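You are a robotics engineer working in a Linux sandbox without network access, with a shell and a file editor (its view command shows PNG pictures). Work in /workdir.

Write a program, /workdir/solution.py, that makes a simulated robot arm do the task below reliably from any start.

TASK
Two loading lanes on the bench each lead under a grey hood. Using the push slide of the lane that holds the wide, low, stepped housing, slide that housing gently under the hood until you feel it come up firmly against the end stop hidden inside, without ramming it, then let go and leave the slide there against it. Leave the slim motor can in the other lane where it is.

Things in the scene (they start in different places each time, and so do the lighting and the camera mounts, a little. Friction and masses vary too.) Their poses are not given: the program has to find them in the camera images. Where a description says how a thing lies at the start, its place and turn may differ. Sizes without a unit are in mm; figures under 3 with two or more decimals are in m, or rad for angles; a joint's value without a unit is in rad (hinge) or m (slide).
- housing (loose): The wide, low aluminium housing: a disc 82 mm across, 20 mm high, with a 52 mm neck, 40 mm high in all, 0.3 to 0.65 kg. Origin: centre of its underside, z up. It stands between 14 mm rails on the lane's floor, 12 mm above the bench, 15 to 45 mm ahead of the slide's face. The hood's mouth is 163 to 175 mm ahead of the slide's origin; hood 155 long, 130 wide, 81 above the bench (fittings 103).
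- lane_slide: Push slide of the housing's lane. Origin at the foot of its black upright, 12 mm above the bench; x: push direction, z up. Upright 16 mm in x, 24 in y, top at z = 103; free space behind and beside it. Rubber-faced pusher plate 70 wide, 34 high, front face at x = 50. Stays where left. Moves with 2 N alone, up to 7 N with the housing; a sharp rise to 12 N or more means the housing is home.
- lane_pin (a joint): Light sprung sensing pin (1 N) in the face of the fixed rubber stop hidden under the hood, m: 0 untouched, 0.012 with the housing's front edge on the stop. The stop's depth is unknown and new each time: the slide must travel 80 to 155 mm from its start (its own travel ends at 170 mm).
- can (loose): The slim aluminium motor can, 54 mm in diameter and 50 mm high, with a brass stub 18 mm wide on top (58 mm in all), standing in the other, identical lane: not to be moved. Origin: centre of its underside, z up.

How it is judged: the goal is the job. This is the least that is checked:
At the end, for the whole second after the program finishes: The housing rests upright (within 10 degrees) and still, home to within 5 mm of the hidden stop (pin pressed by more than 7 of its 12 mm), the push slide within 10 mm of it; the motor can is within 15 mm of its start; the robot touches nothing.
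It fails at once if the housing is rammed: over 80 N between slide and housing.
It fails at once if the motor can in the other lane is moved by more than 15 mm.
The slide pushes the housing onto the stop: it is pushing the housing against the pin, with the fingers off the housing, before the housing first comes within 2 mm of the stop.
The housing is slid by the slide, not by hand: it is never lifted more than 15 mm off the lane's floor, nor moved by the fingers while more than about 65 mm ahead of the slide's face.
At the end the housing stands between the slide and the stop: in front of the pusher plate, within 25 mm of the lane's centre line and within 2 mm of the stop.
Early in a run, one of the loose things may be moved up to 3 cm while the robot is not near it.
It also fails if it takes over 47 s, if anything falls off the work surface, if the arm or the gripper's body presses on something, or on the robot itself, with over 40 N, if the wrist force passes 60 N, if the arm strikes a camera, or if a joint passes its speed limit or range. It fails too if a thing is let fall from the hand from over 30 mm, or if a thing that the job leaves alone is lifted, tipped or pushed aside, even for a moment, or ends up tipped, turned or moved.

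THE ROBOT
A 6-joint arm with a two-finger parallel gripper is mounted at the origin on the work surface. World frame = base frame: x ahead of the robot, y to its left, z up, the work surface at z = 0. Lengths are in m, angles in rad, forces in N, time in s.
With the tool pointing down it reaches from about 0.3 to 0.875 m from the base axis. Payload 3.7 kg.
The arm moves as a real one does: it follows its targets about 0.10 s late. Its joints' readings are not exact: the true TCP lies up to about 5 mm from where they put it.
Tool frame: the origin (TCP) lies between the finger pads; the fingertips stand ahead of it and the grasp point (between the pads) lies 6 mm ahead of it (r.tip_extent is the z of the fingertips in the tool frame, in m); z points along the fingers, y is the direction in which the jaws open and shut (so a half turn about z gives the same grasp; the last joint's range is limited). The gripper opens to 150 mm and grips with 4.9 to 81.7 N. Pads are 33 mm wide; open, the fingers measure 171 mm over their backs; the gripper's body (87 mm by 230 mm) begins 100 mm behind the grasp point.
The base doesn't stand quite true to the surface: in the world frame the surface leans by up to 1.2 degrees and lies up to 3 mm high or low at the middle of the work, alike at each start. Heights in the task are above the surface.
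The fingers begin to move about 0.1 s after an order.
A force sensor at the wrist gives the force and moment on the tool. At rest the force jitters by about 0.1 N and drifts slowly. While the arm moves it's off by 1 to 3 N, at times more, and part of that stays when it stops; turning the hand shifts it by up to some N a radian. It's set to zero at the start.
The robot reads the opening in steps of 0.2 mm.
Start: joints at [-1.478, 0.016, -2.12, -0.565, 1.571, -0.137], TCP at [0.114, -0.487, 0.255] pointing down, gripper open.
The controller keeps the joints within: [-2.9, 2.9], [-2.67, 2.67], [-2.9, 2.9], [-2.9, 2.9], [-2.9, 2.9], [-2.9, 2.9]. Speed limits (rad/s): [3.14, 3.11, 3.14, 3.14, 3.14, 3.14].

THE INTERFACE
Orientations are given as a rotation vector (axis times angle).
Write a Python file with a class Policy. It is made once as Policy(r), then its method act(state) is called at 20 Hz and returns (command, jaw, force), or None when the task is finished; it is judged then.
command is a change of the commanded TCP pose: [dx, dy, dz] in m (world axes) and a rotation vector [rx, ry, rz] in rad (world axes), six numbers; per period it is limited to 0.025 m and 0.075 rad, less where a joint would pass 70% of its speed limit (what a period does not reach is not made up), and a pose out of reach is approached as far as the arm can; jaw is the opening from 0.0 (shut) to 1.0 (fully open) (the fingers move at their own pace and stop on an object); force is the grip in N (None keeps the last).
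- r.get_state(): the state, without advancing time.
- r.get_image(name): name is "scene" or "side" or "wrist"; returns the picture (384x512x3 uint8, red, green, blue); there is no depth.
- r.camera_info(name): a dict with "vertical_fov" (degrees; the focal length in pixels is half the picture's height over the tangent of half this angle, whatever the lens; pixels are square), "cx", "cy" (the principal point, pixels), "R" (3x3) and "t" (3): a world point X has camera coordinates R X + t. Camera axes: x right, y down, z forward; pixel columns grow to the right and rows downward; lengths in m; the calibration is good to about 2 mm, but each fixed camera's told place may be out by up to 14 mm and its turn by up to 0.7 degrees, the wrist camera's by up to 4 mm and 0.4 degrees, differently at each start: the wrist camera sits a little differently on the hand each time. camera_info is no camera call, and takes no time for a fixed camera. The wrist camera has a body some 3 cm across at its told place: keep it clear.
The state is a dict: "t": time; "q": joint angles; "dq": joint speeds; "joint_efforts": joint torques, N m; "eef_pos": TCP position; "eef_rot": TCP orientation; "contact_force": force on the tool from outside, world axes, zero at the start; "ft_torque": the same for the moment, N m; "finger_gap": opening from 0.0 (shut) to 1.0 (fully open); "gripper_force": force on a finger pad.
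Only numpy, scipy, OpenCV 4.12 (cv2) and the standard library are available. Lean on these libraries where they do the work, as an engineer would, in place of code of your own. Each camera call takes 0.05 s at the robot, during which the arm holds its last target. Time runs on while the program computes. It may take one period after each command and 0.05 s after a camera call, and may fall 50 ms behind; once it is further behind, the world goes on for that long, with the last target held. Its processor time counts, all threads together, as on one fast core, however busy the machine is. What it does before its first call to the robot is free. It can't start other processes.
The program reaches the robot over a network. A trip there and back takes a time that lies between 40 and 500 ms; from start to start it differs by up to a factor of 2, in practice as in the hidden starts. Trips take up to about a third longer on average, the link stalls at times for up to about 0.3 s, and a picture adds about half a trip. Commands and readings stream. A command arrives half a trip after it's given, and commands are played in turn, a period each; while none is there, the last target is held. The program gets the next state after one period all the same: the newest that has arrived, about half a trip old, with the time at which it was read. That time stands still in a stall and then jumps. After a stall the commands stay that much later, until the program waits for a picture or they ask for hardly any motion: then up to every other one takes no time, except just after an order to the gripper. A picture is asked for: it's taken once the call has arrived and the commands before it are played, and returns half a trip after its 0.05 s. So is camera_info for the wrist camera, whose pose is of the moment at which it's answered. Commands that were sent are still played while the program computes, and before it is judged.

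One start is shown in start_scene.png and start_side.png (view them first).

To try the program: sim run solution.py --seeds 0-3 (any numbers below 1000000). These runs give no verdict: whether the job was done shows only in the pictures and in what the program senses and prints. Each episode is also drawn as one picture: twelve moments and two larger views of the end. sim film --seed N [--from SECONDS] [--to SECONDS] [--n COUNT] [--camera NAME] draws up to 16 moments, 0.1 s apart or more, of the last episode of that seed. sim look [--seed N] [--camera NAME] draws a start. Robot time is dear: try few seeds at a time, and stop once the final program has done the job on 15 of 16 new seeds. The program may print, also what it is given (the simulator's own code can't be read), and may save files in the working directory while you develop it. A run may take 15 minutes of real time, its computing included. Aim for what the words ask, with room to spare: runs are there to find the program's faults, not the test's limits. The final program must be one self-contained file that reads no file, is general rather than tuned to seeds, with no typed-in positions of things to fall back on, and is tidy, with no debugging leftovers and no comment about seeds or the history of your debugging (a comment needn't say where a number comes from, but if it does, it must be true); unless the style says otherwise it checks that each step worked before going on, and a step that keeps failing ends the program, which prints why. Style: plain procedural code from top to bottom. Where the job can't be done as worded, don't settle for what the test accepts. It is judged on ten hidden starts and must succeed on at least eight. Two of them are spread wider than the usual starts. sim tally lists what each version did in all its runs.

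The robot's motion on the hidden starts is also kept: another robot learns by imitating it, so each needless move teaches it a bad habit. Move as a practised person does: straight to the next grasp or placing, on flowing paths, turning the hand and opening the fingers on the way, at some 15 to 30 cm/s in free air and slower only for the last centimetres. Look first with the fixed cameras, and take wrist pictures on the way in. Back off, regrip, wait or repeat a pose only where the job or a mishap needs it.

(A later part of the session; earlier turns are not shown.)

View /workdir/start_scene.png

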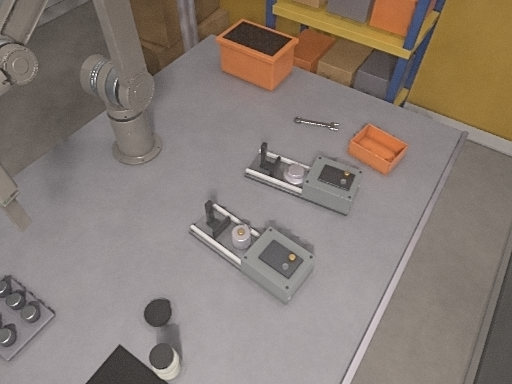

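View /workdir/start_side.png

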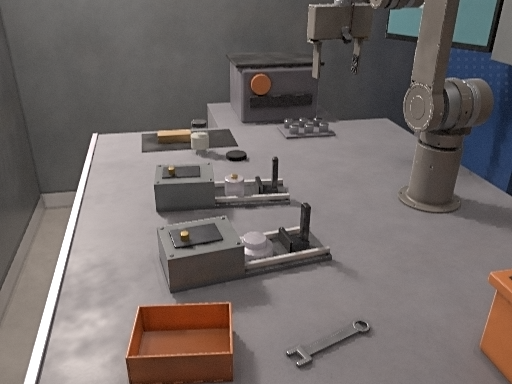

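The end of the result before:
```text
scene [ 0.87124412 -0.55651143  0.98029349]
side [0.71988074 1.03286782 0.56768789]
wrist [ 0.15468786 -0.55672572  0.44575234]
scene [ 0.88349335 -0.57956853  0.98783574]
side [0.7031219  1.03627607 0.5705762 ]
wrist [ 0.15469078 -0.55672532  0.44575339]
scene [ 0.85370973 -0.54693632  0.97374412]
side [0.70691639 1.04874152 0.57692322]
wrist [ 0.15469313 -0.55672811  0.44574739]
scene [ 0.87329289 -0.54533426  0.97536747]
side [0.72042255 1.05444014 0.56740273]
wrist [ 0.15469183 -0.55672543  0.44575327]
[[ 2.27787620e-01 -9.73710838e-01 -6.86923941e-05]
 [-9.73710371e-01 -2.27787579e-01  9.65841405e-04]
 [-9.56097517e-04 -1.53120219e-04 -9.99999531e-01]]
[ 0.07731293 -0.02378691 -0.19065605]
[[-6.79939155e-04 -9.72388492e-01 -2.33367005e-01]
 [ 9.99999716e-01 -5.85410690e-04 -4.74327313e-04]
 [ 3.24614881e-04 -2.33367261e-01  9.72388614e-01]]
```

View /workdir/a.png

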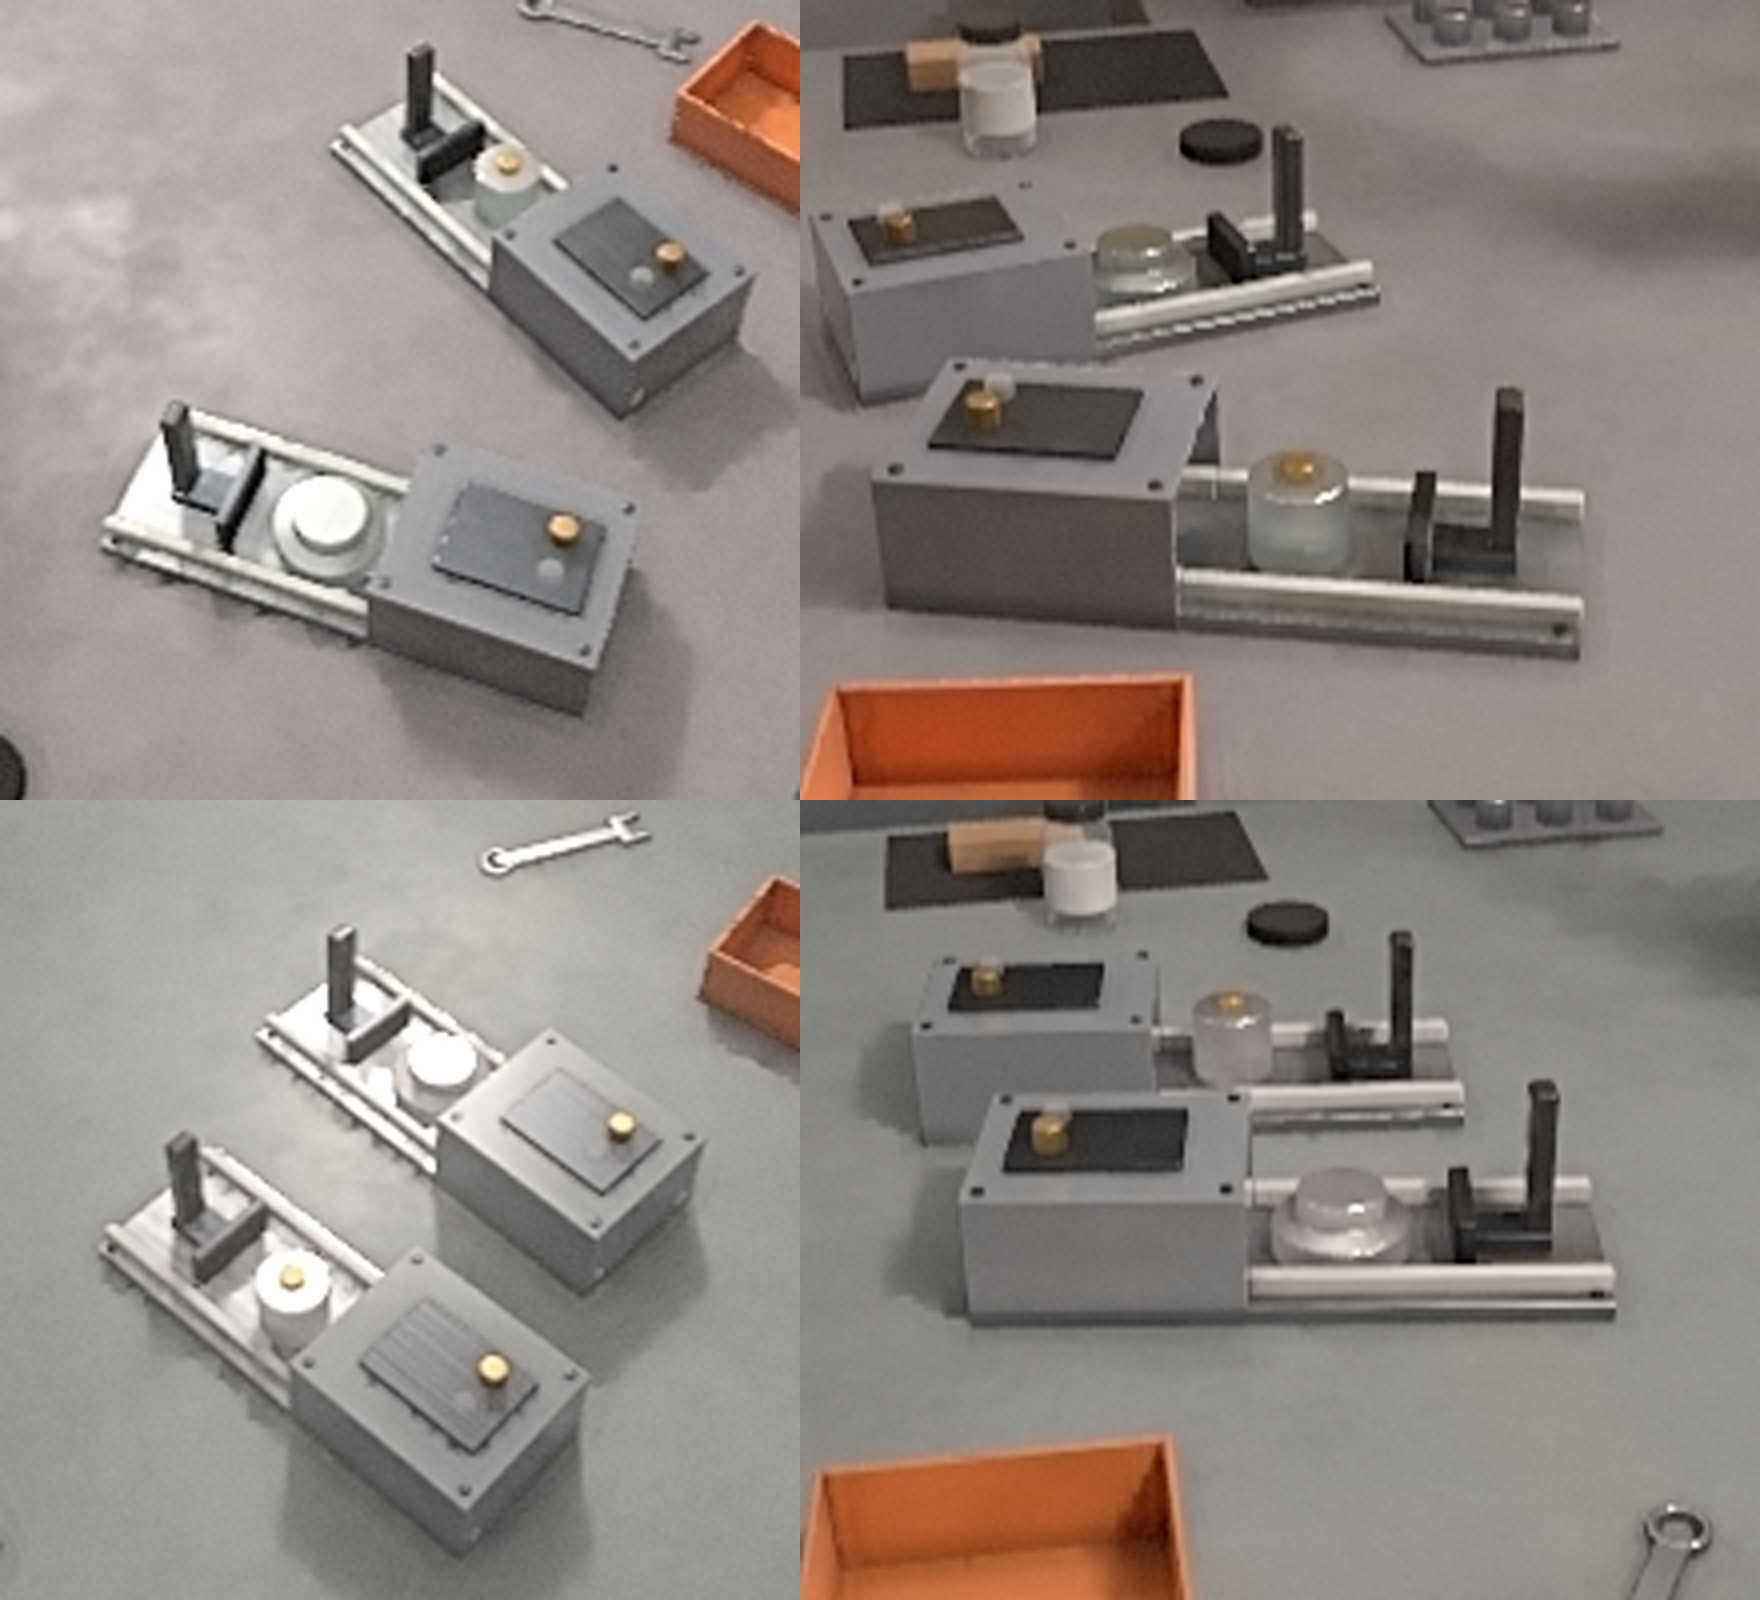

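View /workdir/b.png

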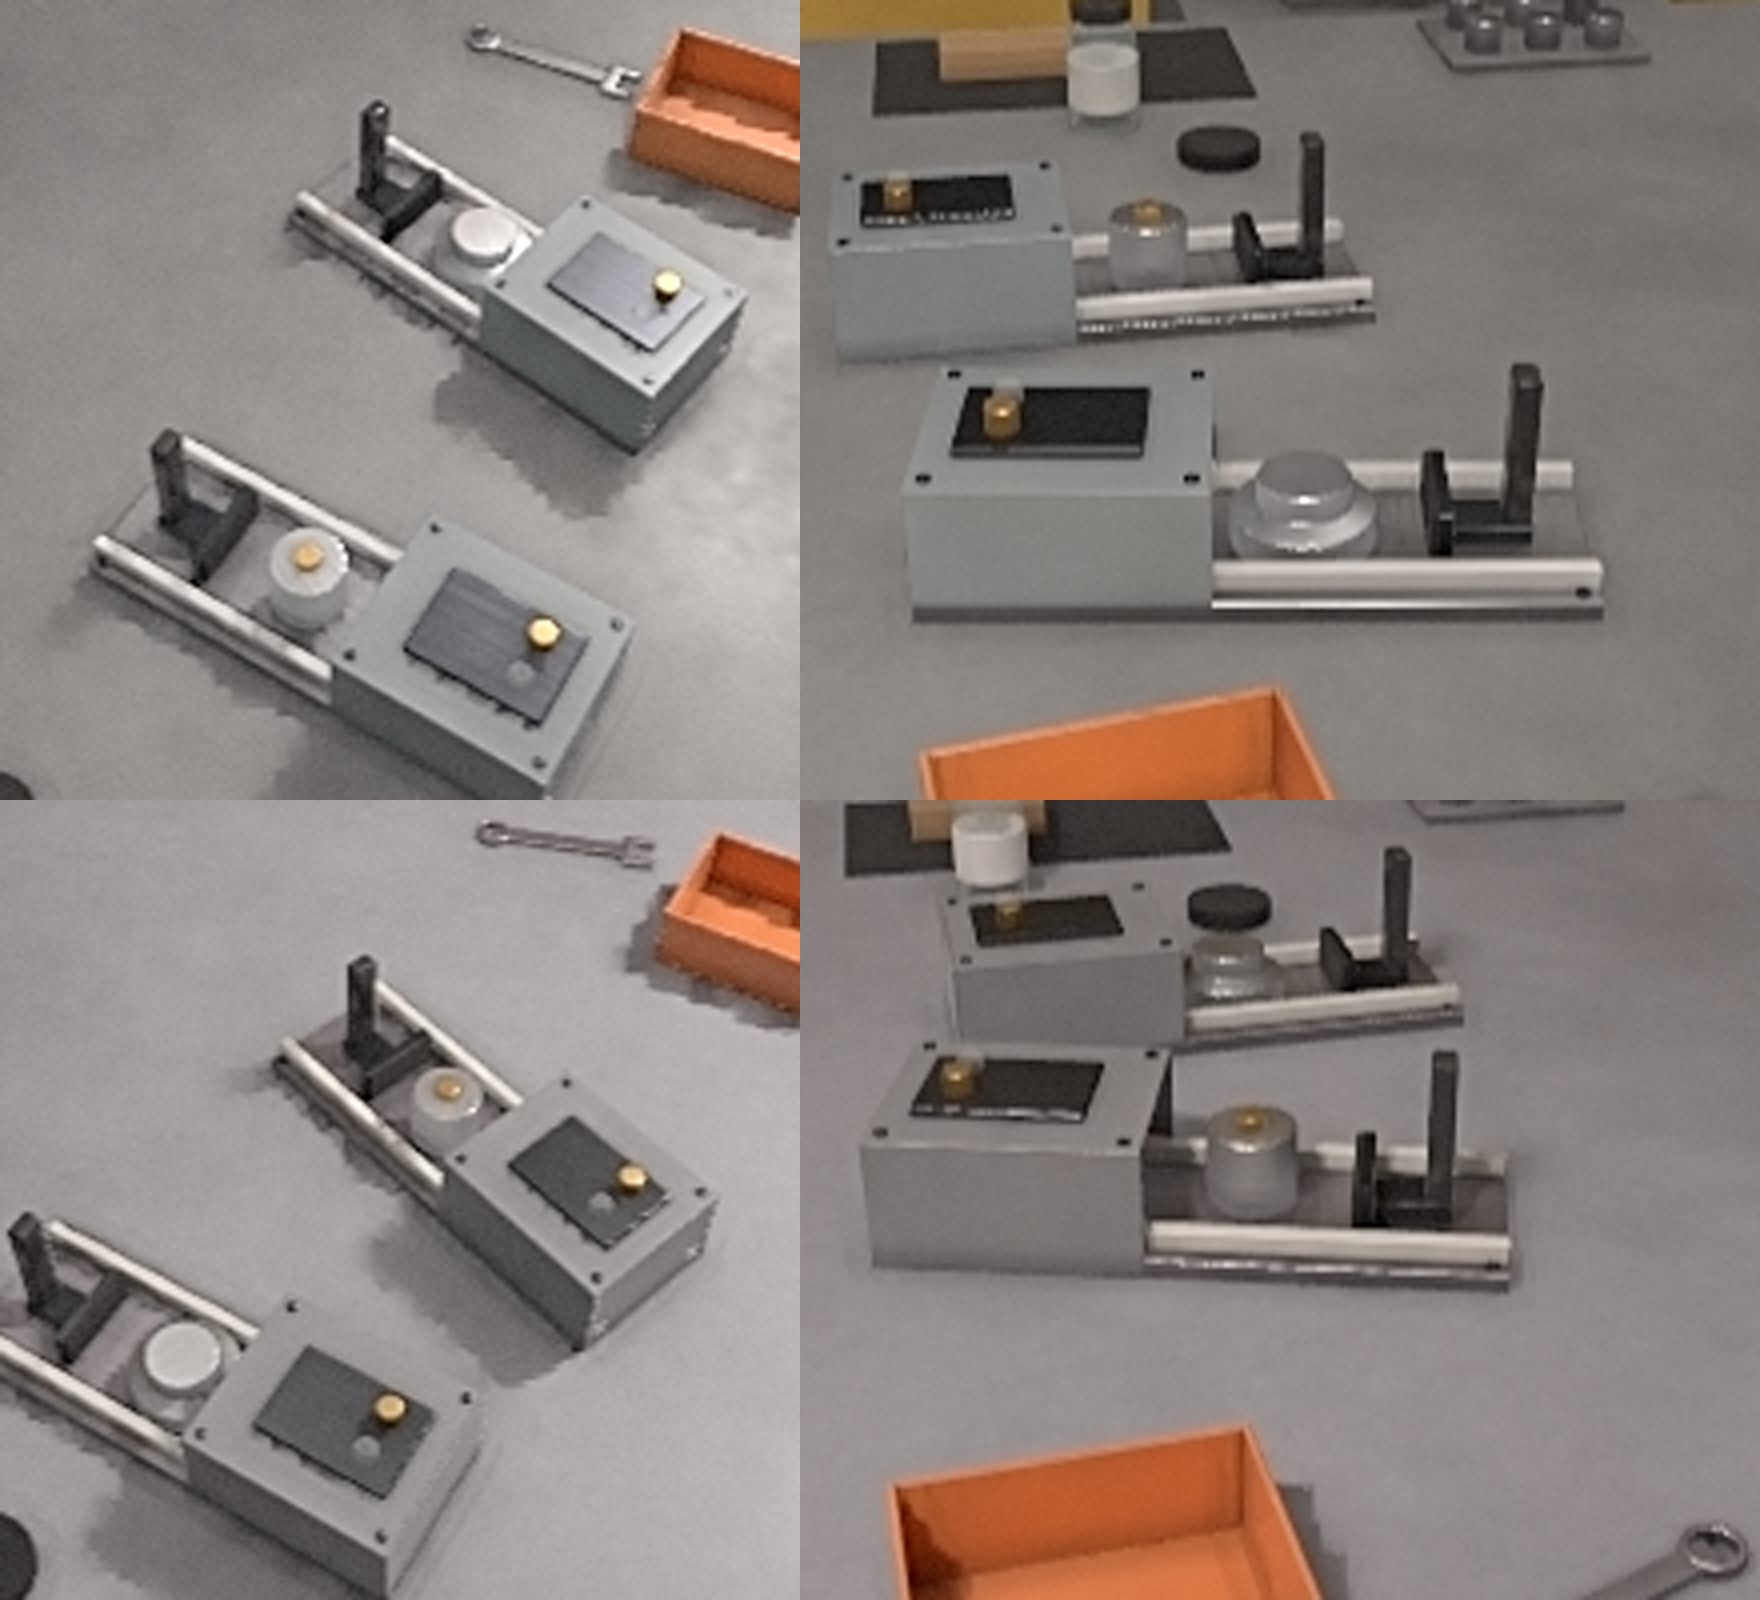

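```bash
cd /workdir; mkdir -p looks; for s in $(seq 100 123); do for c in scene side; do p=$(sim look --seed $s --camera $c | awk '{print $2}'); mv $p looks/${c}_$s.png; done; done
python3 - <<'E'
import cv2,numpy as np
for c,(y0,y1,x0,x1) in(('scene',(90,340,140,420)),('side',(110,330,90,400))):
    im=[cv2.imread(f'looks/{c}_{s}.png')[y0:y1,x0:x1] for s in range(100,124)]
    cv2.imwrite(c+'_all.png',np.vstack([np.hstack(im[i:i+6]) for i in range(0,24,6)]))
E
```

View /workdir/scene_all.png

View /workdir/side_all.png

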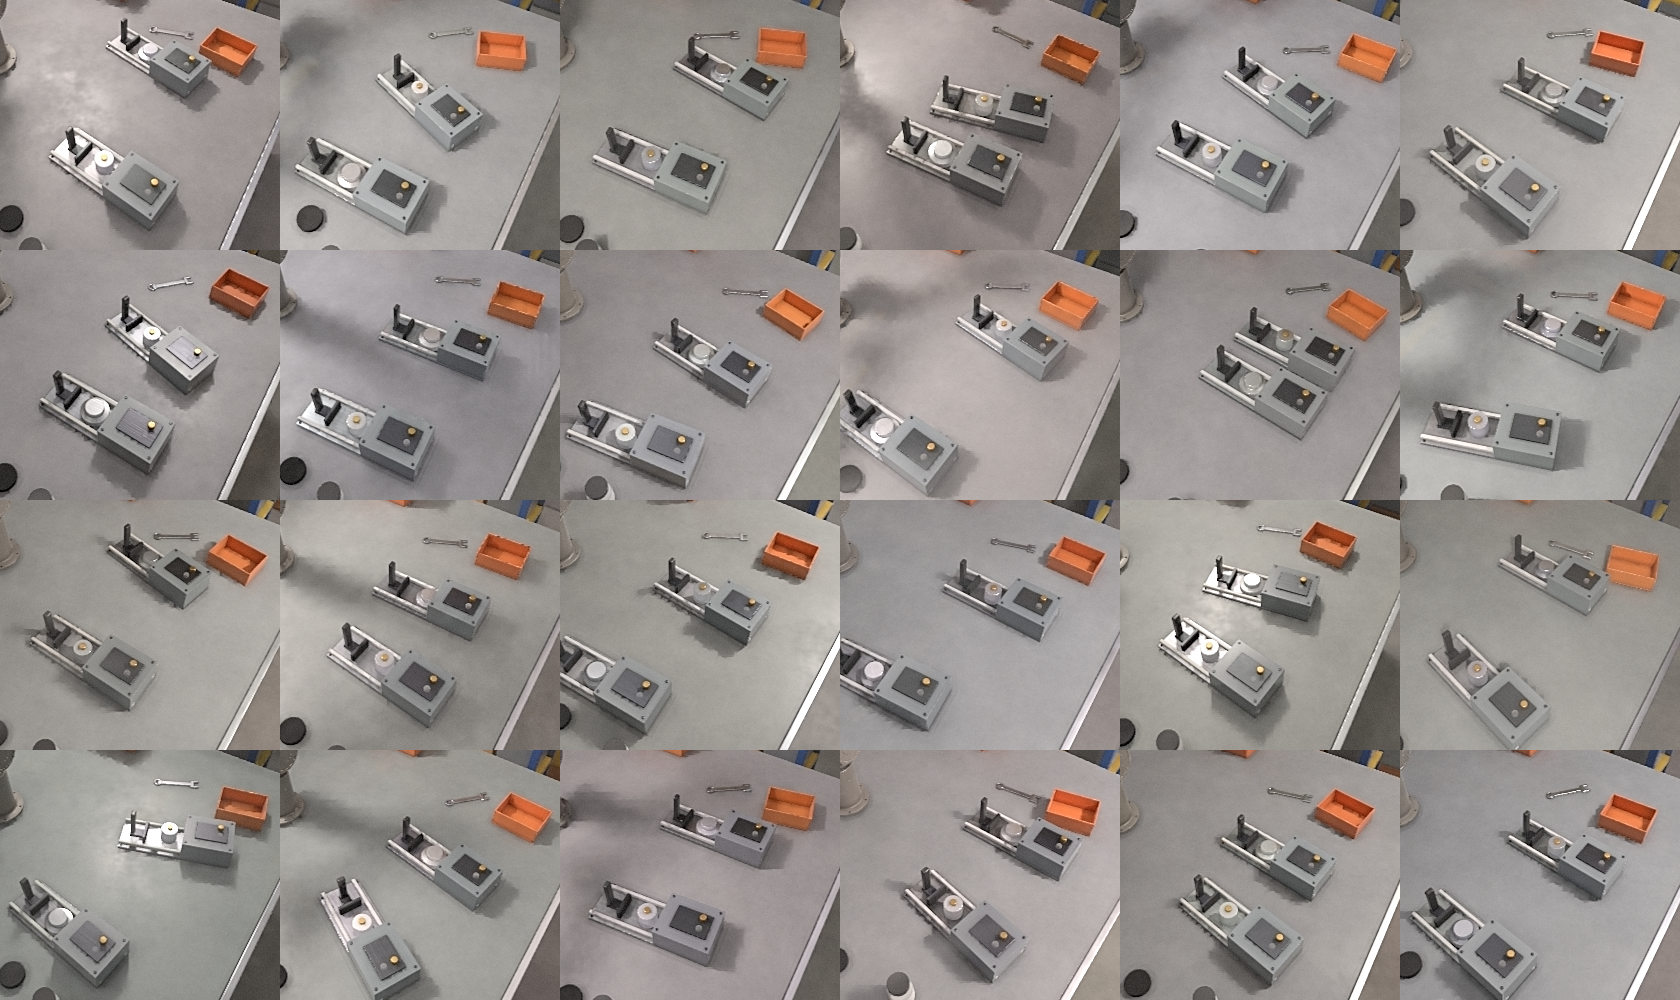

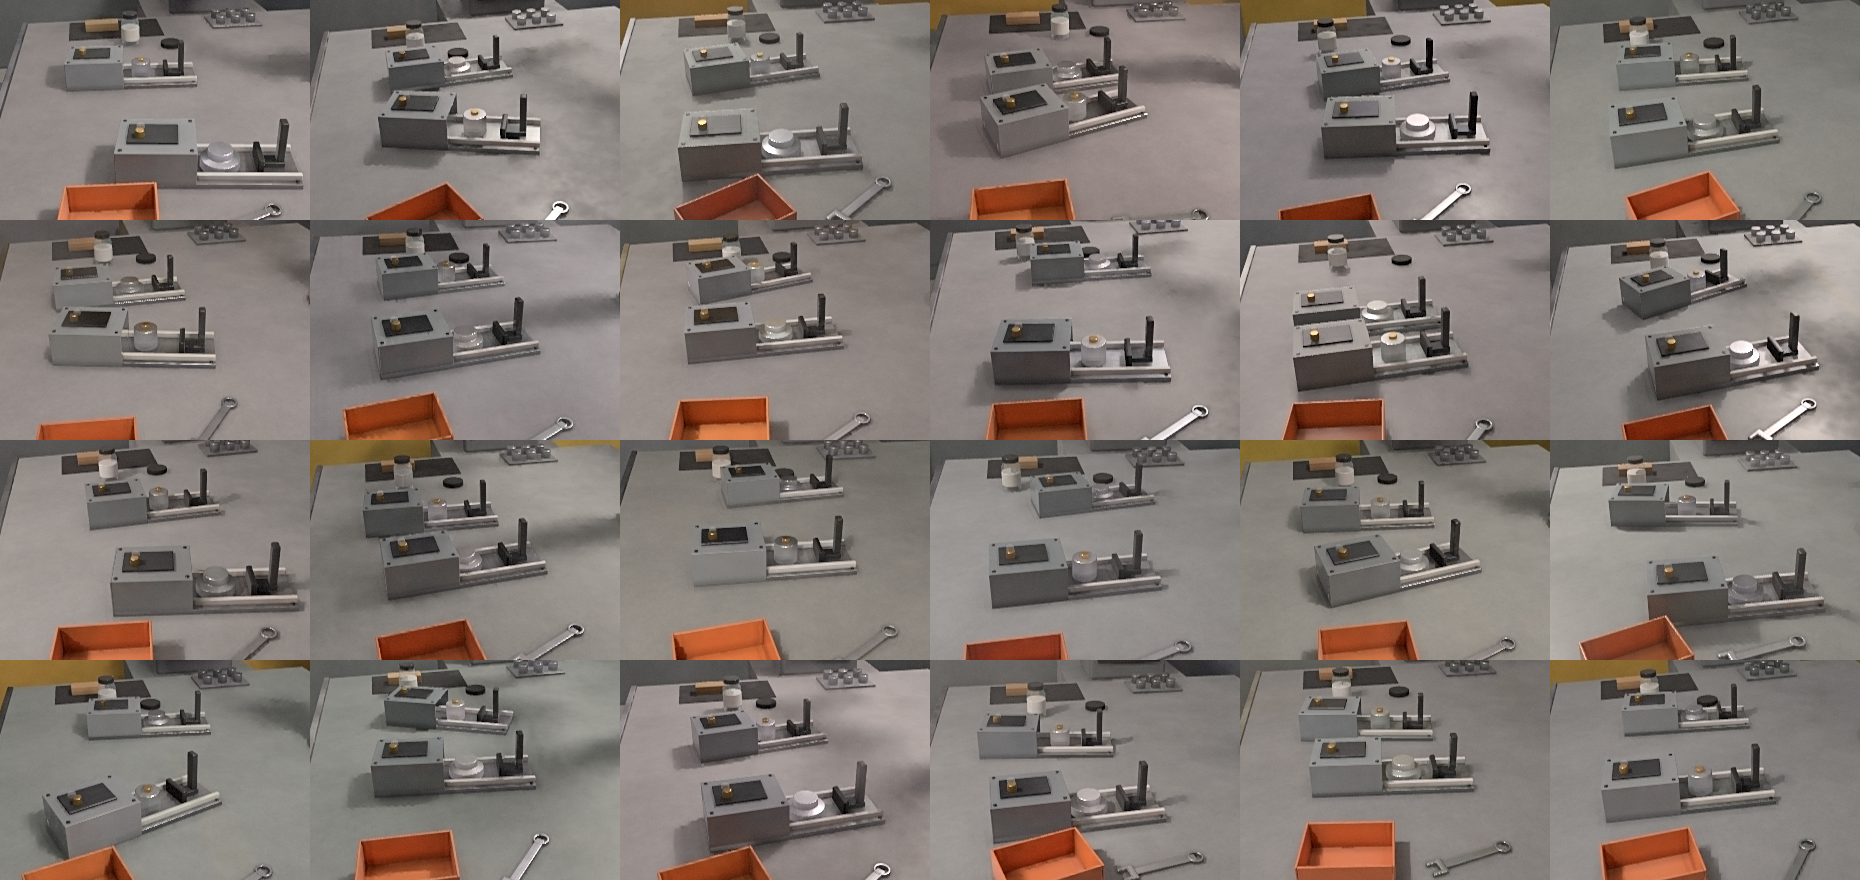

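```bash
cd /workdir; cat > tri.py <<'E'
import pickle,cv2,numpy as np
np.set_printoptions(precision=4,suppress=True)
def P(i):
    f=192/np.tan(np.radians(i['vertical_fov'])/2)
    return np.array([[f,0,i['cx']],[0,f,i['cy']],[0,0,1]])@np.c_[i['R'],i['t']]
def go(f,pts,dy):
    d=pickle.load(open(f,'rb'));o={}
    for k,(a,b) in pts.items():
        a=(np.array(a)-[0,dy]+.5)/4-.5+[170,110];b=(np.array(b)-[800,dy]+.5)/4-.5+[130,120]
        X=cv2.triangulatePoints(P(d['scene_i']),P(d['side_i']),a,b).ravel();o[k]=X[:3]/X[3]
    c=(o['a']+o['b']+o['c']+o['d'])/4;u=c-o['up'];yaw=np.arctan2(u[1],u[0]);print('yaw',yaw,'up',o['up'])
    Rm=np.array([[np.cos(yaw),np.sin(yaw),0],[-np.sin(yaw),np.cos(yaw),0],[0,0,1]])
    for k in o:print(k,Rm@(o[k]-[c[0],c[1],0]))
go('data/p1_429281.pkl',dict(up=((342,932),(1543,1087)),a=((551,1041),(1226,1189)),b=((456,1115),(1234,1098)),c=((689,1136),(977,1191)),d=((595,1223),(1006,1100)),lamp=((621,1126),(1050,1132)),pl1=((555,1072),(1185,1166)),pl2=((603,1190),(1018,1108)),rail=((268,1020),(1590,1183))),800)
go('data/p2_460271.pkl',dict(up=((165,436),(1311,136)),a=((435,528),(1056,229)),b=((349,654),(1044,165)),c=((617,624),(843,243)),d=((539,763),(847,177)),lamp=((543,632),(897,190)),stub=((307,555),(1147,208)),rail=((97,541),(1340,222))),0)
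E
python3 tri.py
```

```text
yaw -0.1834074249604898 up [0.407  0.1599 0.1107]
up [-0.2431  0.      0.1107]
a [-0.0664  0.0554  0.0797]
b [-0.0684 -0.0542  0.0789]
c [0.0676 0.0553 0.0809]
d [ 0.0672 -0.0566  0.0784]
lamp [0.0314 0.0159 0.095 ]
pl1 [-0.0432  0.0318  0.081 ]
pl2 [ 0.056  -0.0335  0.085 ]
rail [-0.2803 -0.0527  0.018 ]
yaw 0.009784050578322235 up [ 0.4786 -0.1195  0.1096]
up [-0.2488  0.      0.1096]
a [-0.0673  0.0546  0.0798]
b [-0.0678 -0.0555  0.0803]
c [0.0677 0.0557 0.0827]
d [ 0.0674 -0.0548  0.0827]
lamp [0.0319 0.0158 0.0996]
stub [-0.1333 -0.0026  0.0643]
rail [-0.2796 -0.0526  0.0182]
```

```bash
cd /workdir; cat > probe2.py <<'E'
import numpy as np, pickle
from scipy.spatial.transform import Rotation as Rot
def down(y): return Rot.from_euler('z',y)*Rot.from_euler('x',np.pi)
def job(r,log):
    st=r.get_state(); p=st['eef_pos'].copy(); R=Rot.from_rotvec(st['eef_rot'])
    up=np.array([.407,.160,0]); yaw=-.183; u=np.array([np.cos(yaw),np.sin(yaw),0]); Z=np.array([0,0,1.])
    def mv(g,Rg,T,arc=False):
        nonlocal p,R
        p0,R0=p.copy(),R; n=int(T*20); w=(Rg*R0.inv()).as_rotvec()
        for k in range(1,n+1):
            s=(1-np.cos(np.pi*k/n))/2; q=p0+s*(g-p0)
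            if arc:
                a=np.arctan2(p0[1],p0[0])*(1-s)+s*np.arctan2(g[1],g[0]); rr=np.hypot(*p0[:2])*(1-s)+s*np.hypot(*g[:2]); q[:2]=rr*np.cos(a),rr*np.sin(a)
            Rn=Rot.from_rotvec(w*s)*R0
            st=yield np.r_[q-p,(Rn*R.inv()).as_rotvec()],0.,30.
            p,R=q,Rn; log['s'].append((p.copy(),st))
    def pic():
        a=r.get_state(); im=r.get_image('wrist'); b=r.get_state(); i=r.camera_info('wrist'); c=r.get_state()
        print('pic',a['t'],b['t'],c['t'],a['eef_pos'],b['eef_pos'],c['eef_pos'],p)
        log['p'].append((im,i,b,c))
    yield from mv(up-.04*u+.25*Z,down(yaw),3.5,True); pic()
    yield from mv(up+.10*u+.25*Z,down(yaw),1); yield from mv(p,R,.3); pic()
    yield from mv(up-.045*u+.18*Z,down(yaw),1.2); yield from mv(p,R,.3); pic()
    yield from mv(up-.045*u+.09*Z,down(yaw),1); yield from mv(p,R,.3); pic()
    f0=r.get_state()['contact_force']; k=0
    while k<400:
        k+=1; v=.04 if (p-up)@u<.04 else .008
        st=yield np.r_[u*v/20,0,0,0],0.,30.
        p=p+u*v/20; log['s'].append((p.copy(),st))
        if -(st['contact_force']-f0)@u>18: break
    yield from mv(p,R,1); pic()
    yield from mv(p-.01*u,R,1); yield from mv(p+.08*Z,R,1); pic()
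    pickle.dump(log,open('/workdir/data/w0.pkl','wb'))
class Policy:
    def __init__(s,r): s.g=job(r,{'s':[],'p':[]}); s.first=True
    def act(s,st):
        try:
            if s.first: s.first=False; return next(s.g)
            return s.g.send(st)
        except StopIteration: return None
E
sim run probe2.py --seeds 0; python3 - <<'E'
import pickle,cv2,numpy as np
np.set_printoptions(precision=2,suppress=True)
L=pickle.load(open('data/w0.pkl','rb'))
im=[x[0] for x in L['p']]
cv2.imwrite('a.png',np.vstack([np.hstack(im[:3]),np.hstack(im[3:6])])[...,::-1])
up=np.array([.407,.160,0]); yaw=-.183;Rm=np.array([[np.cos(yaw),np.sin(yaw),0],[-np.sin(yaw),np.cos(yaw),0],[0,0,1]])
for k,(p,s) in enumerate(L['s']):
    if k>130 and (k%3==0 or k>len(L['s'])-75 and k<len(L['s'])-25) or k%10==0: print(k,round(s['t'],3),Rm@(p-up)*1e3,Rm@(s['eef_pos']-up)*1e3,Rm@s['contact_force'],round(s['finger_gap'],2))
E
```

View /workdir/a.png

```text
seed 0: ran (26.65 s)
  peaks (forces smoothed over 0.04 s; joint_speed as a share of its limit): {'wrist_N': 50.58, 'joint_speed': 0.26}
  printed:
    pic 3.4167 3.7333 3.9 [0.37321529 0.15876518 0.25074301] [0.36783086 0.16703007 0.25039616] [0.36779653 0.16701805 0.25036625] [0.36766791 0.16727921 0.25      ]
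    pic 5.2 5.5083 5.6833 [0.50528281 0.14161327 0.24995727] [0.50514538 0.14159996 0.25002274] [0.50512708 0.14159347 0.25007854] [0.50533022 0.14180197 0.25      ]
    pic 7.1833 7.5 7.6667 [0.36277489 0.16796111 0.18041138] [0.36300691 0.16802174 0.18060737] [0.36301596 0.16802713 0.18061375] [0.3627514  0.16818911 0.18      ]
    pic 8.9667 9.275 9.45 [0.36212014 0.1677839  0.0894671 ] [0.36277903 0.16805545 0.09043839] [0.36277768 0.16805611 0.09044239] [0.3627514  0.16818911 0.09      ]
    pic 22.3 22.6167 22.7833 [0.52117655 0.13877613 0.0901889 ] [0.52118065 0.13877309 0.09018978] [0.52117472 0.13877607 0.09018455] [0.52361964 0.13841714 0.09      ]
    pic 24.7833 25.0917 25.2667 [0.51427916 0.14010053 0.15814754] [0.51391361 0.14005244 0.17068549] [0.5137296  0.14005491 0.17054112] [0.51378662 0.14023694 0.17      ]
seed 0 drawn, picture: /workdir/pics/film_5_0.png
1 run
0 0.0 [-170.13 -689.    255.17] [-170.52 -689.22  255.17] [0. 0. 0.] 1.0
10 0.467 [-126.24 -660.57  254.86] [-158.03 -682.23  255.33] [-0.65 -0.33 -0.25] 0.73
20 0.967 [ -34.4  -573.6   254.11] [ -85.66 -627.94  254.89] [-2.34 -1.7  -1.39] 0.14
30 1.467 [  47.1  -424.09  253.05] [   9.25 -510.09  254.01] [-1.16 -0.71 -0.7 ] 0.0
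40 1.967 [  67.71 -248.43  251.9 ] [  66.24 -341.5   253.26] [-0.43 -2.01 -0.53] 0.0
50 2.467 [  29.52 -104.12  250.88] [  55.5  -173.85  252.33] [-3.51 -0.76  0.1 ] 0.0
60 2.967 [-21.08 -22.14 250.21] [  4.57 -57.13 251.46] [-3.49 -1.32  0.82] 0.0
70 3.95 [-39.14  -0.   250.  ] [-39.83  -0.24 250.36] [-4.24 -2.75 -0.37] 0.0
80 4.45 [ 40.95  -0.   250.  ] [-14.03   0.04 250.62] [-4.31 -1.8  -1.08] 0.0
90 4.95 [100.  -0. 250.] [ 84.45  -0.15 249.83] [-3.37 -2.42 -0.12] 0.0
100 5.933 [ 85.02  -0.   242.77] [ 99.98  -0.19 250.28] [-4.27 -2.52 -0.11] 0.0
110 6.433 [ -0.24   0.   201.61] [ 49.1   -0.47 225.69] [-4.96 -2.98 -0.64] 0.0
120 6.933 [-45.  -0. 180.] [-34.16  -0.62 185.52] [-4.8  -2.47  0.62] 0.0
130 7.917 [-45.    -0.   166.82] [-44.64  -0.08 180.65] [-4.26 -1.99  0.2 ] 0.0
132 8.017 [-45.    -0.   155.43] [-44.21   0.13 179.49] [-4.32 -2.98  0.44] 0.0
135 8.167 [-45.  -0. 135.] [-44.17   0.14 169.56] [-5.28 -2.93  0.72] 0.0
138 8.317 [-45.    -0.   114.57] [-44.35   0.06 152.11] [-4.47 -3.32  0.51] 0.0
140 8.417 [-45.    -0.   103.18] [-44.56  -0.04 138.17] [-4.81 -3.01  0.75] 0.0
141 8.467 [-45.    -0.    98.59] [-44.7   -0.1  130.99] [-5.16 -3.22 -0.06] 0.0
144 8.617 [-45.    -0.    90.55] [-45.2   -0.35 110.68] [-3.77 -4.07 -1.  ] 0.0
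147 8.767 [-45.  -0.  90.] [-45.74  -0.6   95.61] [-3.03 -2.43 -0.73] 0.0
150 8.917 [-45.  -0.  90.] [-45.91  -0.69  89.31] [-4.55 -2.71 -0.26] 0.0
153 9.55 [-41.   0.  90.] [-44.95  -0.12  90.44] [-4.44 -2.82  0.12] 0.0
156 9.7 [-35.   0.  90.] [-44.84  -0.07  90.5 ] [-4.83 -2.92 -0.34] 0.0
159 9.85 [-29.   0.  90.] [-39.56   0.5   91.34] [-4.4  -2.63  0.57] 0.0
160 9.9 [-27.   0.  90.] [-37.33   0.49  91.29] [-5.07 -2.46 -0.17] 0.0
162 10.0 [-23.   0.  90.] [-33.29   0.25  90.92] [-4.6  -2.21 -0.45] 0.0
165 10.15 [-17.   0.  90.] [-27.44  -0.04  90.51] [-4.35 -1.77 -0.5 ] 0.0
168 10.3 [-11.   0.  90.] [-21.73  -0.07  90.33] [-6.42 -3.42  2.4 ] 0.0
170 10.4 [-7.  0. 90.] [-17.71  -0.08  90.32] [-7.11 -2.92  2.21] 0.0
171 10.45 [-5.  0. 90.] [-15.68  -0.08  90.31] [-6.94 -2.76  1.54] 0.0
174 10.6 [ 1.  0. 90.] [-9.63 -0.09 90.3 ] [-6.15 -3.63  2.13] 0.0
177 10.75 [ 7.  0. 90.] [-3.61 -0.1  90.29] [-6.7  -4.18  2.54] 0.0
180 10.9 [13.  0. 90.] [ 2.39 -0.13 90.31] [-6.84 -4.04  2.89] 0.0
183 11.05 [19.  0. 90.] [ 8.4  -0.14 90.3 ] [-6.55 -3.39  2.58] 0.0
186 11.2 [25.  0. 90.] [14.45 -0.16 90.31] [-8.27 -3.37  2.32] 0.0
189 11.35 [31.  0. 90.] [20.46 -0.18 90.31] [-7.89 -3.93  2.64] 0.0
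190 11.4 [33.  0. 90.] [22.46 -0.17 90.31] [-7.33 -4.03  2.26] 0.0
192 11.5 [37.  0. 90.] [26.45 -0.18 90.29] [-7.44 -3.94  1.18] 0.0
195 11.65 [41.4  0.  90. ] [32.46 -0.19 90.3 ] [-7.14 -3.86  3.28] 0.0
198 11.8 [42.6  0.  90. ] [38.45 -0.19 90.3 ] [-7.41 -3.89  2.62] 0.0
200 11.9 [43.4  0.  90. ] [41.43 -0.2  90.33] [-6.26 -4.33  1.98] 0.0
201 11.95 [43.8  0.  90. ] [41.95 -0.21 90.32] [-6.35 -3.71  2.07] 0.0
204 12.1 [45.  0. 90.] [42.8  -0.2  90.31] [-7.12 -4.06  2.22] 0.0
207 12.25 [46.2  0.  90. ] [44.02 -0.2  90.31] [-7.22 -3.56  2.19] 0.0
210 12.4 [47.4  0.  90. ] [45.29 -0.19 90.31] [-7.76 -3.99  2.33] 0.0
213 12.55 [48.6  0.  90. ] [46.52 -0.2  90.32] [-7.27 -3.84  2.7 ] 0.0
216 12.7 [49.8  0.  90. ] [47.72 -0.19 90.31] [-7.2  -4.27  2.39] 0.0
219 12.85 [51.  0. 90.] [48.93 -0.19 90.32] [-7.33 -3.96  2.51] 0.0
220 12.9 [51.4  0.  90. ] [49.34 -0.19 90.32] [-7.12 -3.96  2.23] 0.0
222 13.0 [52.2  0.  90. ] [50.14 -0.19 90.32] [-6.94 -4.43  2.52] 0.0
225 13.15 [53.4  0.  90. ] [51.34 -0.19 90.32] [-6.71 -4.26  2.32] 0.0
228 13.3 [54.6  0.  90. ] [52.49 -0.17 90.29] [-7.01 -4.41  2.02] 0.0
230 13.4 [55.4  0.  90. ] [53.31 -0.17 90.3 ] [-7.37 -4.38  2.33] 0.0
231 13.45 [55.8  0.  90. ] [53.72 -0.17 90.31] [-7.73 -4.04  2.78] 0.0
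234 13.6 [57.  0. 90.] [54.92 -0.17 90.31] [-7.45 -4.19  1.83] 0.0
237 13.75 [58.2  0.  90. ] [56.11 -0.17 90.31] [-7.35 -4.33  2.36] 0.0
240 13.9 [59.4  0.  90. ] [57.32 -0.16 90.31] [-7.57 -4.5   2.53] 0.0
243 14.05 [60.6  0.  90. ] [58.52 -0.16 90.31] [-7.76 -3.93  2.3 ] 0.0
246 14.2 [61.8  0.  90. ] [59.72 -0.16 90.32] [-7.39 -4.12  2.34] 0.0
249 14.35 [63.  0. 90.] [60.92 -0.16 90.31] [-7.33 -4.35  2.33] 0.0
250 14.4 [63.4  0.  90. ] [61.32 -0.16 90.32] [-7.16 -4.59  2.16] 0.0
252 14.5 [64.2  0.  90. ] [62.14 -0.16 90.33] [-7.23 -4.19  2.57] 0.0
255 14.65 [65.4  0.  90. ] [63.32 -0.15 90.32] [-7.38 -4.74  2.2 ] 0.0
258 14.8 [66.6 -0.  90. ] [64.52 -0.14 90.32] [-7.29 -4.55  2.3 ] 0.0
260 14.9 [67.4 -0.  90. ] [65.32 -0.14 90.32] [-7.42 -4.79  2.09] 0.0
261 14.95 [67.8 -0.  90. ] [65.71 -0.14 90.31] [-7.35 -4.54  2.12] 0.0
264 15.1 [69. -0. 90.] [66.92 -0.14 90.32] [-7.42 -4.19  2.59] 0.0
267 15.25 [70.2 -0.  90. ] [68.12 -0.14 90.32] [-7.29 -4.21  2.43] 0.0
270 15.4 [71.4 -0.  90. ] [69.33 -0.14 90.33] [-7.28 -4.68  2.41] 0.0
273 15.55 [72.6 -0.  90. ] [70.52 -0.13 90.32] [-7.32 -4.78  1.73] 0.0
276 15.7 [73.8 -0.  90. ] [71.74 -0.13 90.34] [-7.05 -4.35  2.37] 0.0
279 15.85 [75. -0. 90.] [72.93 -0.13 90.33] [-7.12 -4.03  1.92] 0.0
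280 15.9 [75.4 -0.  90. ] [73.33 -0.13 90.33] [-7.14 -4.03  2.17] 0.0
282 16.0 [76.2 -0.  90. ] [74.14 -0.13 90.34] [-7.32 -4.11  2.61] 0.0
285 16.15 [77.4 -0.  90. ] [75.33 -0.13 90.33] [-7.2  -4.04  2.03] 0.0
288 16.3 [78.6 -0.  90. ] [76.53 -0.13 90.33] [-7.18 -4.42  2.32] 0.0
290 16.4 [79.4 -0.  90. ] [77.34 -0.13 90.34] [-7.71 -4.43  2.27] 0.0
291 16.45 [79.8 -0.  90. ] [77.73 -0.13 90.33] [-7.58 -4.25  2.19] 0.0
294 16.6 [81. -0. 90.] [78.93 -0.13 90.33] [-7.33 -4.24  2.56] 0.0
297 16.75 [82.2 -0.  90. ] [80.12 -0.12 90.33] [-7.57 -3.69  2.2 ] 0.0
300 16.9 [83.4 -0.  90. ] [81.33 -0.13 90.33] [-6.69 -3.84  2.17] 0.0
303 17.05 [84.6 -0.  90. ] [82.53 -0.13 90.33] [-7.03 -4.29  2.75] 0.0
306 17.2 [85.8 -0.  90. ] [83.73 -0.13 90.33] [-7.08 -4.3   2.56] 0.0
309 17.35 [87. -0. 90.] [84.93 -0.12 90.33] [-7.22 -4.3   2.29] 0.0
310 17.4 [87.4 -0.  90. ] [85.33 -0.13 90.33] [-7.5  -4.27  2.54] 0.0
312 17.5 [88.2 -0.  90. ] [86.12 -0.13 90.32] [-7.44 -4.21  2.38] 0.0
315 17.65 [89.4 -0.  90. ] [87.33 -0.13 90.33] [-7.38 -4.09  1.97] 0.0
318 17.8 [90.6 -0.  90. ] [88.52 -0.13 90.32] [-7.51 -3.78  2.6 ] 0.0
320 17.9 [91.4 -0.  90. ] [89.33 -0.12 90.33] [-7.33 -3.5   2.  ] 0.0
321 17.95 [91.8 -0.  90. ] [89.72 -0.13 90.32] [-7.52 -3.39  2.8 ] 0.0
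324 18.1 [93. -0. 90.] [90.92 -0.13 90.33] [-7.36 -4.02  2.67] 0.0
327 18.25 [94.2 -0.  90. ] [92.13 -0.13 90.33] [-7.51 -4.21  2.19] 0.0
330 18.4 [95.4 -0.  90. ] [93.33 -0.13 90.33] [-7.   -3.92  2.35] 0.0
333 18.55 [96.6 -0.  90. ] [94.52 -0.13 90.33] [-7.27 -3.88  2.74] 0.0
336 18.7 [97.8 -0.  90. ] [95.71 -0.13 90.31] [-7.07 -3.87  2.61] 0.0
339 18.85 [99. -0. 90.] [96.93 -0.14 90.33] [-7.43 -3.82  2.52] 0.0
340 18.9 [99.4 -0.  90. ] [97.32 -0.13 90.32] [-7.06 -3.85  2.6 ] 0.0
342 19.0 [100.2  -0.   90. ] [98.11 -0.13 90.32] [-7.19 -4.43  2.54] 0.0
345 19.15 [101.4  -0.   90. ] [99.32 -0.13 90.32] [-7.14 -4.01  2.5 ] 0.0
348 19.3 [102.6  -0.   90. ] [100.51  -0.13  90.32] [-7.6  -3.83  2.64] 0.0
350 19.4 [103.4  -0.   90. ] [101.33  -0.14  90.33] [-7.39 -4.27  2.12] 0.0
351 19.45 [103.8  -0.   90. ] [101.71  -0.14  90.32] [-7.66 -3.58  2.55] 0.0
354 19.6 [105.  -0.  90.] [102.91  -0.14  90.32] [-6.92 -3.46  2.51] 0.0
357 19.75 [106.2  -0.   90. ] [104.1   -0.14  90.33] [-7.92 -4.09  3.38] 0.0
360 19.9 [107.4  -0.   90. ] [105.31  -0.14  90.32] [-8.13 -4.1   2.89] 0.0
363 20.05 [108.6  -0.   90. ] [106.51  -0.14  90.32] [-7.98 -4.17  3.09] 0.0
366 20.2 [109.8  -0.   90. ] [107.7   -0.14  90.31] [-7.88 -4.03  3.68] 0.0
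369 20.35 [111.  -0.  90.] [108.93  -0.15  90.33] [-8.07 -4.18  3.42] 0.0
370 20.4 [111.4  -0.   90. ] [109.33  -0.16  90.34] [-8.03 -4.24  3.69] 0.0
372 20.5 [112.2  -0.   90. ] [110.12  -0.15  90.32] [-7.91 -4.33  3.29] 0.0
375 20.65 [113.4  -0.   90. ] [111.32  -0.15  90.32] [-7.73 -3.93  3.01] 0.0
376 20.7 [113.8  -0.   90. ] [111.71  -0.15  90.32] [-7.7  -3.97  3.15] 0.0
377 20.75 [114.2  -0.   90. ] [112.12  -0.15  90.32] [-8.2  -4.15  3.45] 0.0
378 20.8 [114.6  -0.   90. ] [112.52  -0.15  90.33] [-8.1  -4.26  3.79] 0.0
379 20.85 [115.  -0.  90.] [112.93  -0.16  90.33] [-8.07 -4.35  4.12] 0.0
380 20.9 [115.4  -0.   90. ] [113.31  -0.15  90.32] [-8.18 -3.89  3.16] 0.0
381 20.95 [115.8  -0.   90. ] [113.7   -0.15  90.31] [-8.38 -4.12  3.63] 0.0
382 21.0 [116.2  -0.   90. ] [114.1   -0.15  90.31] [-8.52 -4.29  3.7 ] 0.0
383 21.05 [116.6  -0.   90. ] [114.51  -0.16  90.31] [-8.48 -4.14  3.69] 0.0
384 21.1 [117.  -0.  90.] [114.9   -0.16  90.31] [-9.16 -4.17  4.65] 0.0
385 21.15 [117.4  -0.   90. ] [115.19  -0.15  90.29] [-12.76  -4.68   8.06] 0.0
386 21.2 [117.8  -0.   90. ] [115.37  -0.14  90.28] [-16.4   -5.6   11.55] 0.0
387 21.25 [118.2  -0.   90. ] [115.51  -0.14  90.26] [-19.49  -6.31  14.34] 0.0
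388 21.3 [118.6  -0.   90. ] [115.63  -0.13  90.25] [-23.27  -6.75  17.32] 0.0
389 21.35 [118.6  -0.   90. ] [115.75  -0.12  90.23] [-26.85  -7.94  20.85] 0.0
390 21.4 [118.6  -0.   90. ] [115.85  -0.12  90.22] [-30.51  -8.44  24.22] 0.0
391 21.45 [118.6  -0.   90. ] [115.96  -0.11  90.21] [-34.16  -9.64  27.64] 0.0
392 21.5 [118.6  -0.   90. ] [116.05  -0.1   90.2 ] [-38.11 -10.53  30.98] 0.0
393 21.55 [118.6  -0.   90. ] [116.12  -0.09  90.19] [-40.7  -11.04  33.18] 0.0
394 21.6 [118.6  -0.   90. ] [116.14  -0.09  90.19] [-40.7  -11.43  33.88] 0.0
395 21.65 [118.6  -0.   90. ] [116.14  -0.09  90.19] [-40.82 -11.23  33.96] 0.0
396 21.7 [118.6  -0.   90. ] [116.13  -0.09  90.19] [-40.88 -11.46  33.88] 0.0
397 21.75 [118.6  -0.   90. ] [116.14  -0.09  90.19] [-40.89 -11.18  33.91] 0.0
398 21.8 [118.6  -0.   90. ] [116.14  -0.09  90.19] [-40.73 -11.4   33.96] 0.0
399 21.85 [118.6  -0.   90. ] [116.14  -0.09  90.19] [-40.71 -11.38  34.03] 0.0
400 21.9 [118.6  -0.   90. ] [116.13  -0.09  90.19] [-40.85 -11.33  33.96] 0.0
401 21.95 [118.6  -0.   90. ] [116.13  -0.09  90.19] [-40.86 -11.44  33.95] 0.0
402 22.0 [118.6  -0.   90. ] [116.13  -0.09  90.19] [-40.87 -11.34  34.1 ] 0.0
403 22.05 [118.6  -0.   90. ] [116.14  -0.09  90.19] [-40.84 -11.39  34.07] 0.0
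404 22.1 [118.6  -0.   90. ] [116.13  -0.09  90.19] [-40.86 -11.36  34.12] 0.0
405 22.15 [118.6  -0.   90. ] [116.13  -0.09  90.19] [-40.96 -11.31  33.93] 0.0
406 22.2 [118.6  -0.   90. ] [116.14  -0.09  90.19] [-40.77 -11.36  34.03] 0.0
407 22.25 [118.6  -0.   90. ] [116.14  -0.09  90.19] [-40.85 -11.47  33.91] 0.0
408 22.3 [118.6  -0.   90. ] [116.13  -0.09  90.19] [-40.85 -11.29  33.98] 0.0
409 22.833 [118.54  -0.    90.  ] [116.13  -0.1   90.19] [-40.72 -11.26  34.14] 0.0
410 22.883 [118.36  -0.    90.  ] [116.13  -0.09  90.19] [-40.79 -11.35  33.93] 0.0
411 22.933 [118.06  -0.    90.  ] [116.13  -0.09  90.19] [-40.82 -11.26  33.96] 0.0
412 22.983 [117.65  -0.    90.  ] [116.13  -0.09  90.18] [-40.76 -11.36  33.98] 0.0
413 23.033 [117.14  -0.    90.  ] [116.13  -0.09  90.19] [-40.86 -11.36  34.04] 0.0
414 23.083 [116.54  -0.    90.  ] [116.14  -0.09  90.19] [-40.85 -11.31  33.93] 0.0
415 23.133 [115.87  -0.    90.  ] [116.13  -0.09  90.19] [-40.72 -11.38  34.04] 0.0
416 23.183 [115.15  -0.    90.  ] [116.13  -0.09  90.19] [-40.55 -11.24  34.04] 0.0
417 23.233 [114.38  -0.    90.  ] [116.03  -0.09  90.09] [-31.79  -7.81  25.57] 0.0
418 23.283 [113.6  -0.   90. ] [115.93  -0.08  90.06] [-28.84  -7.64  23.62] 0.0
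419 23.333 [112.82  -0.    90.  ] [115.83  -0.1   90.06] [-25.19  -6.04  21.58] 0.0
420 23.383 [112.05  -0.    90.  ] [115.61  -0.1   89.96] [-17.34  -3.54  12.55] 0.0
421 23.433 [111.33  -0.    90.  ] [115.26  -0.14  89.79] [-10.37  -1.22   6.02] 0.0
422 23.483 [110.66  -0.    90.  ] [114.89  -0.29  89.59] [-5.15 -1.63  0.71] 0.0
423 23.533 [110.06  -0.    90.  ] [114.41  -0.67  89.39] [-4.12 -2.13 -0.38] 0.0
426 23.683 [108.84  -0.    90.  ] [111.93  -0.73  89.54] [-5.35 -2.91  0.18] 0.0
429 23.833 [108.6   -0.    90.49] [109.89  -0.39  90.03] [-3.8  -2.57 -0.03] 0.0
430 23.883 [108.6   -0.    91.96] [109.42  -0.31  90.13] [-4.16 -2.65 -0.18] 0.0
432 23.983 [108.6   -0.    97.64] [108.82  -0.2   90.24] [-4.27 -2.67 -0.08] 0.0
435 24.133 [108.6   -0.   111.84] [108.36  -0.28  91.63] [-4.14 -2.42 -0.52] 0.0
438 24.283 [108.6  -0.  130. ] [107.85  -0.46 100.06] [-3.56 -2.14 -0.02] 0.0
440 24.383 [108.6   -0.   142.36] [108.39  -0.28 110.39] [-4.98 -2.69 -0.57] 0.0
441 24.433 [108.6   -0.   148.16] [108.5   -0.24 116.2 ] [-4.8  -3.38  0.4 ] 0.0
444 24.583 [108.6   -0.   162.36] [108.74  -0.16 135.03] [-4.3  -2.46  1.14] 0.0
447 24.733 [108.6   -0.   169.51] [109.03  -0.06 153.04] [-5.53 -3.24  0.1 ] 0.0
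```

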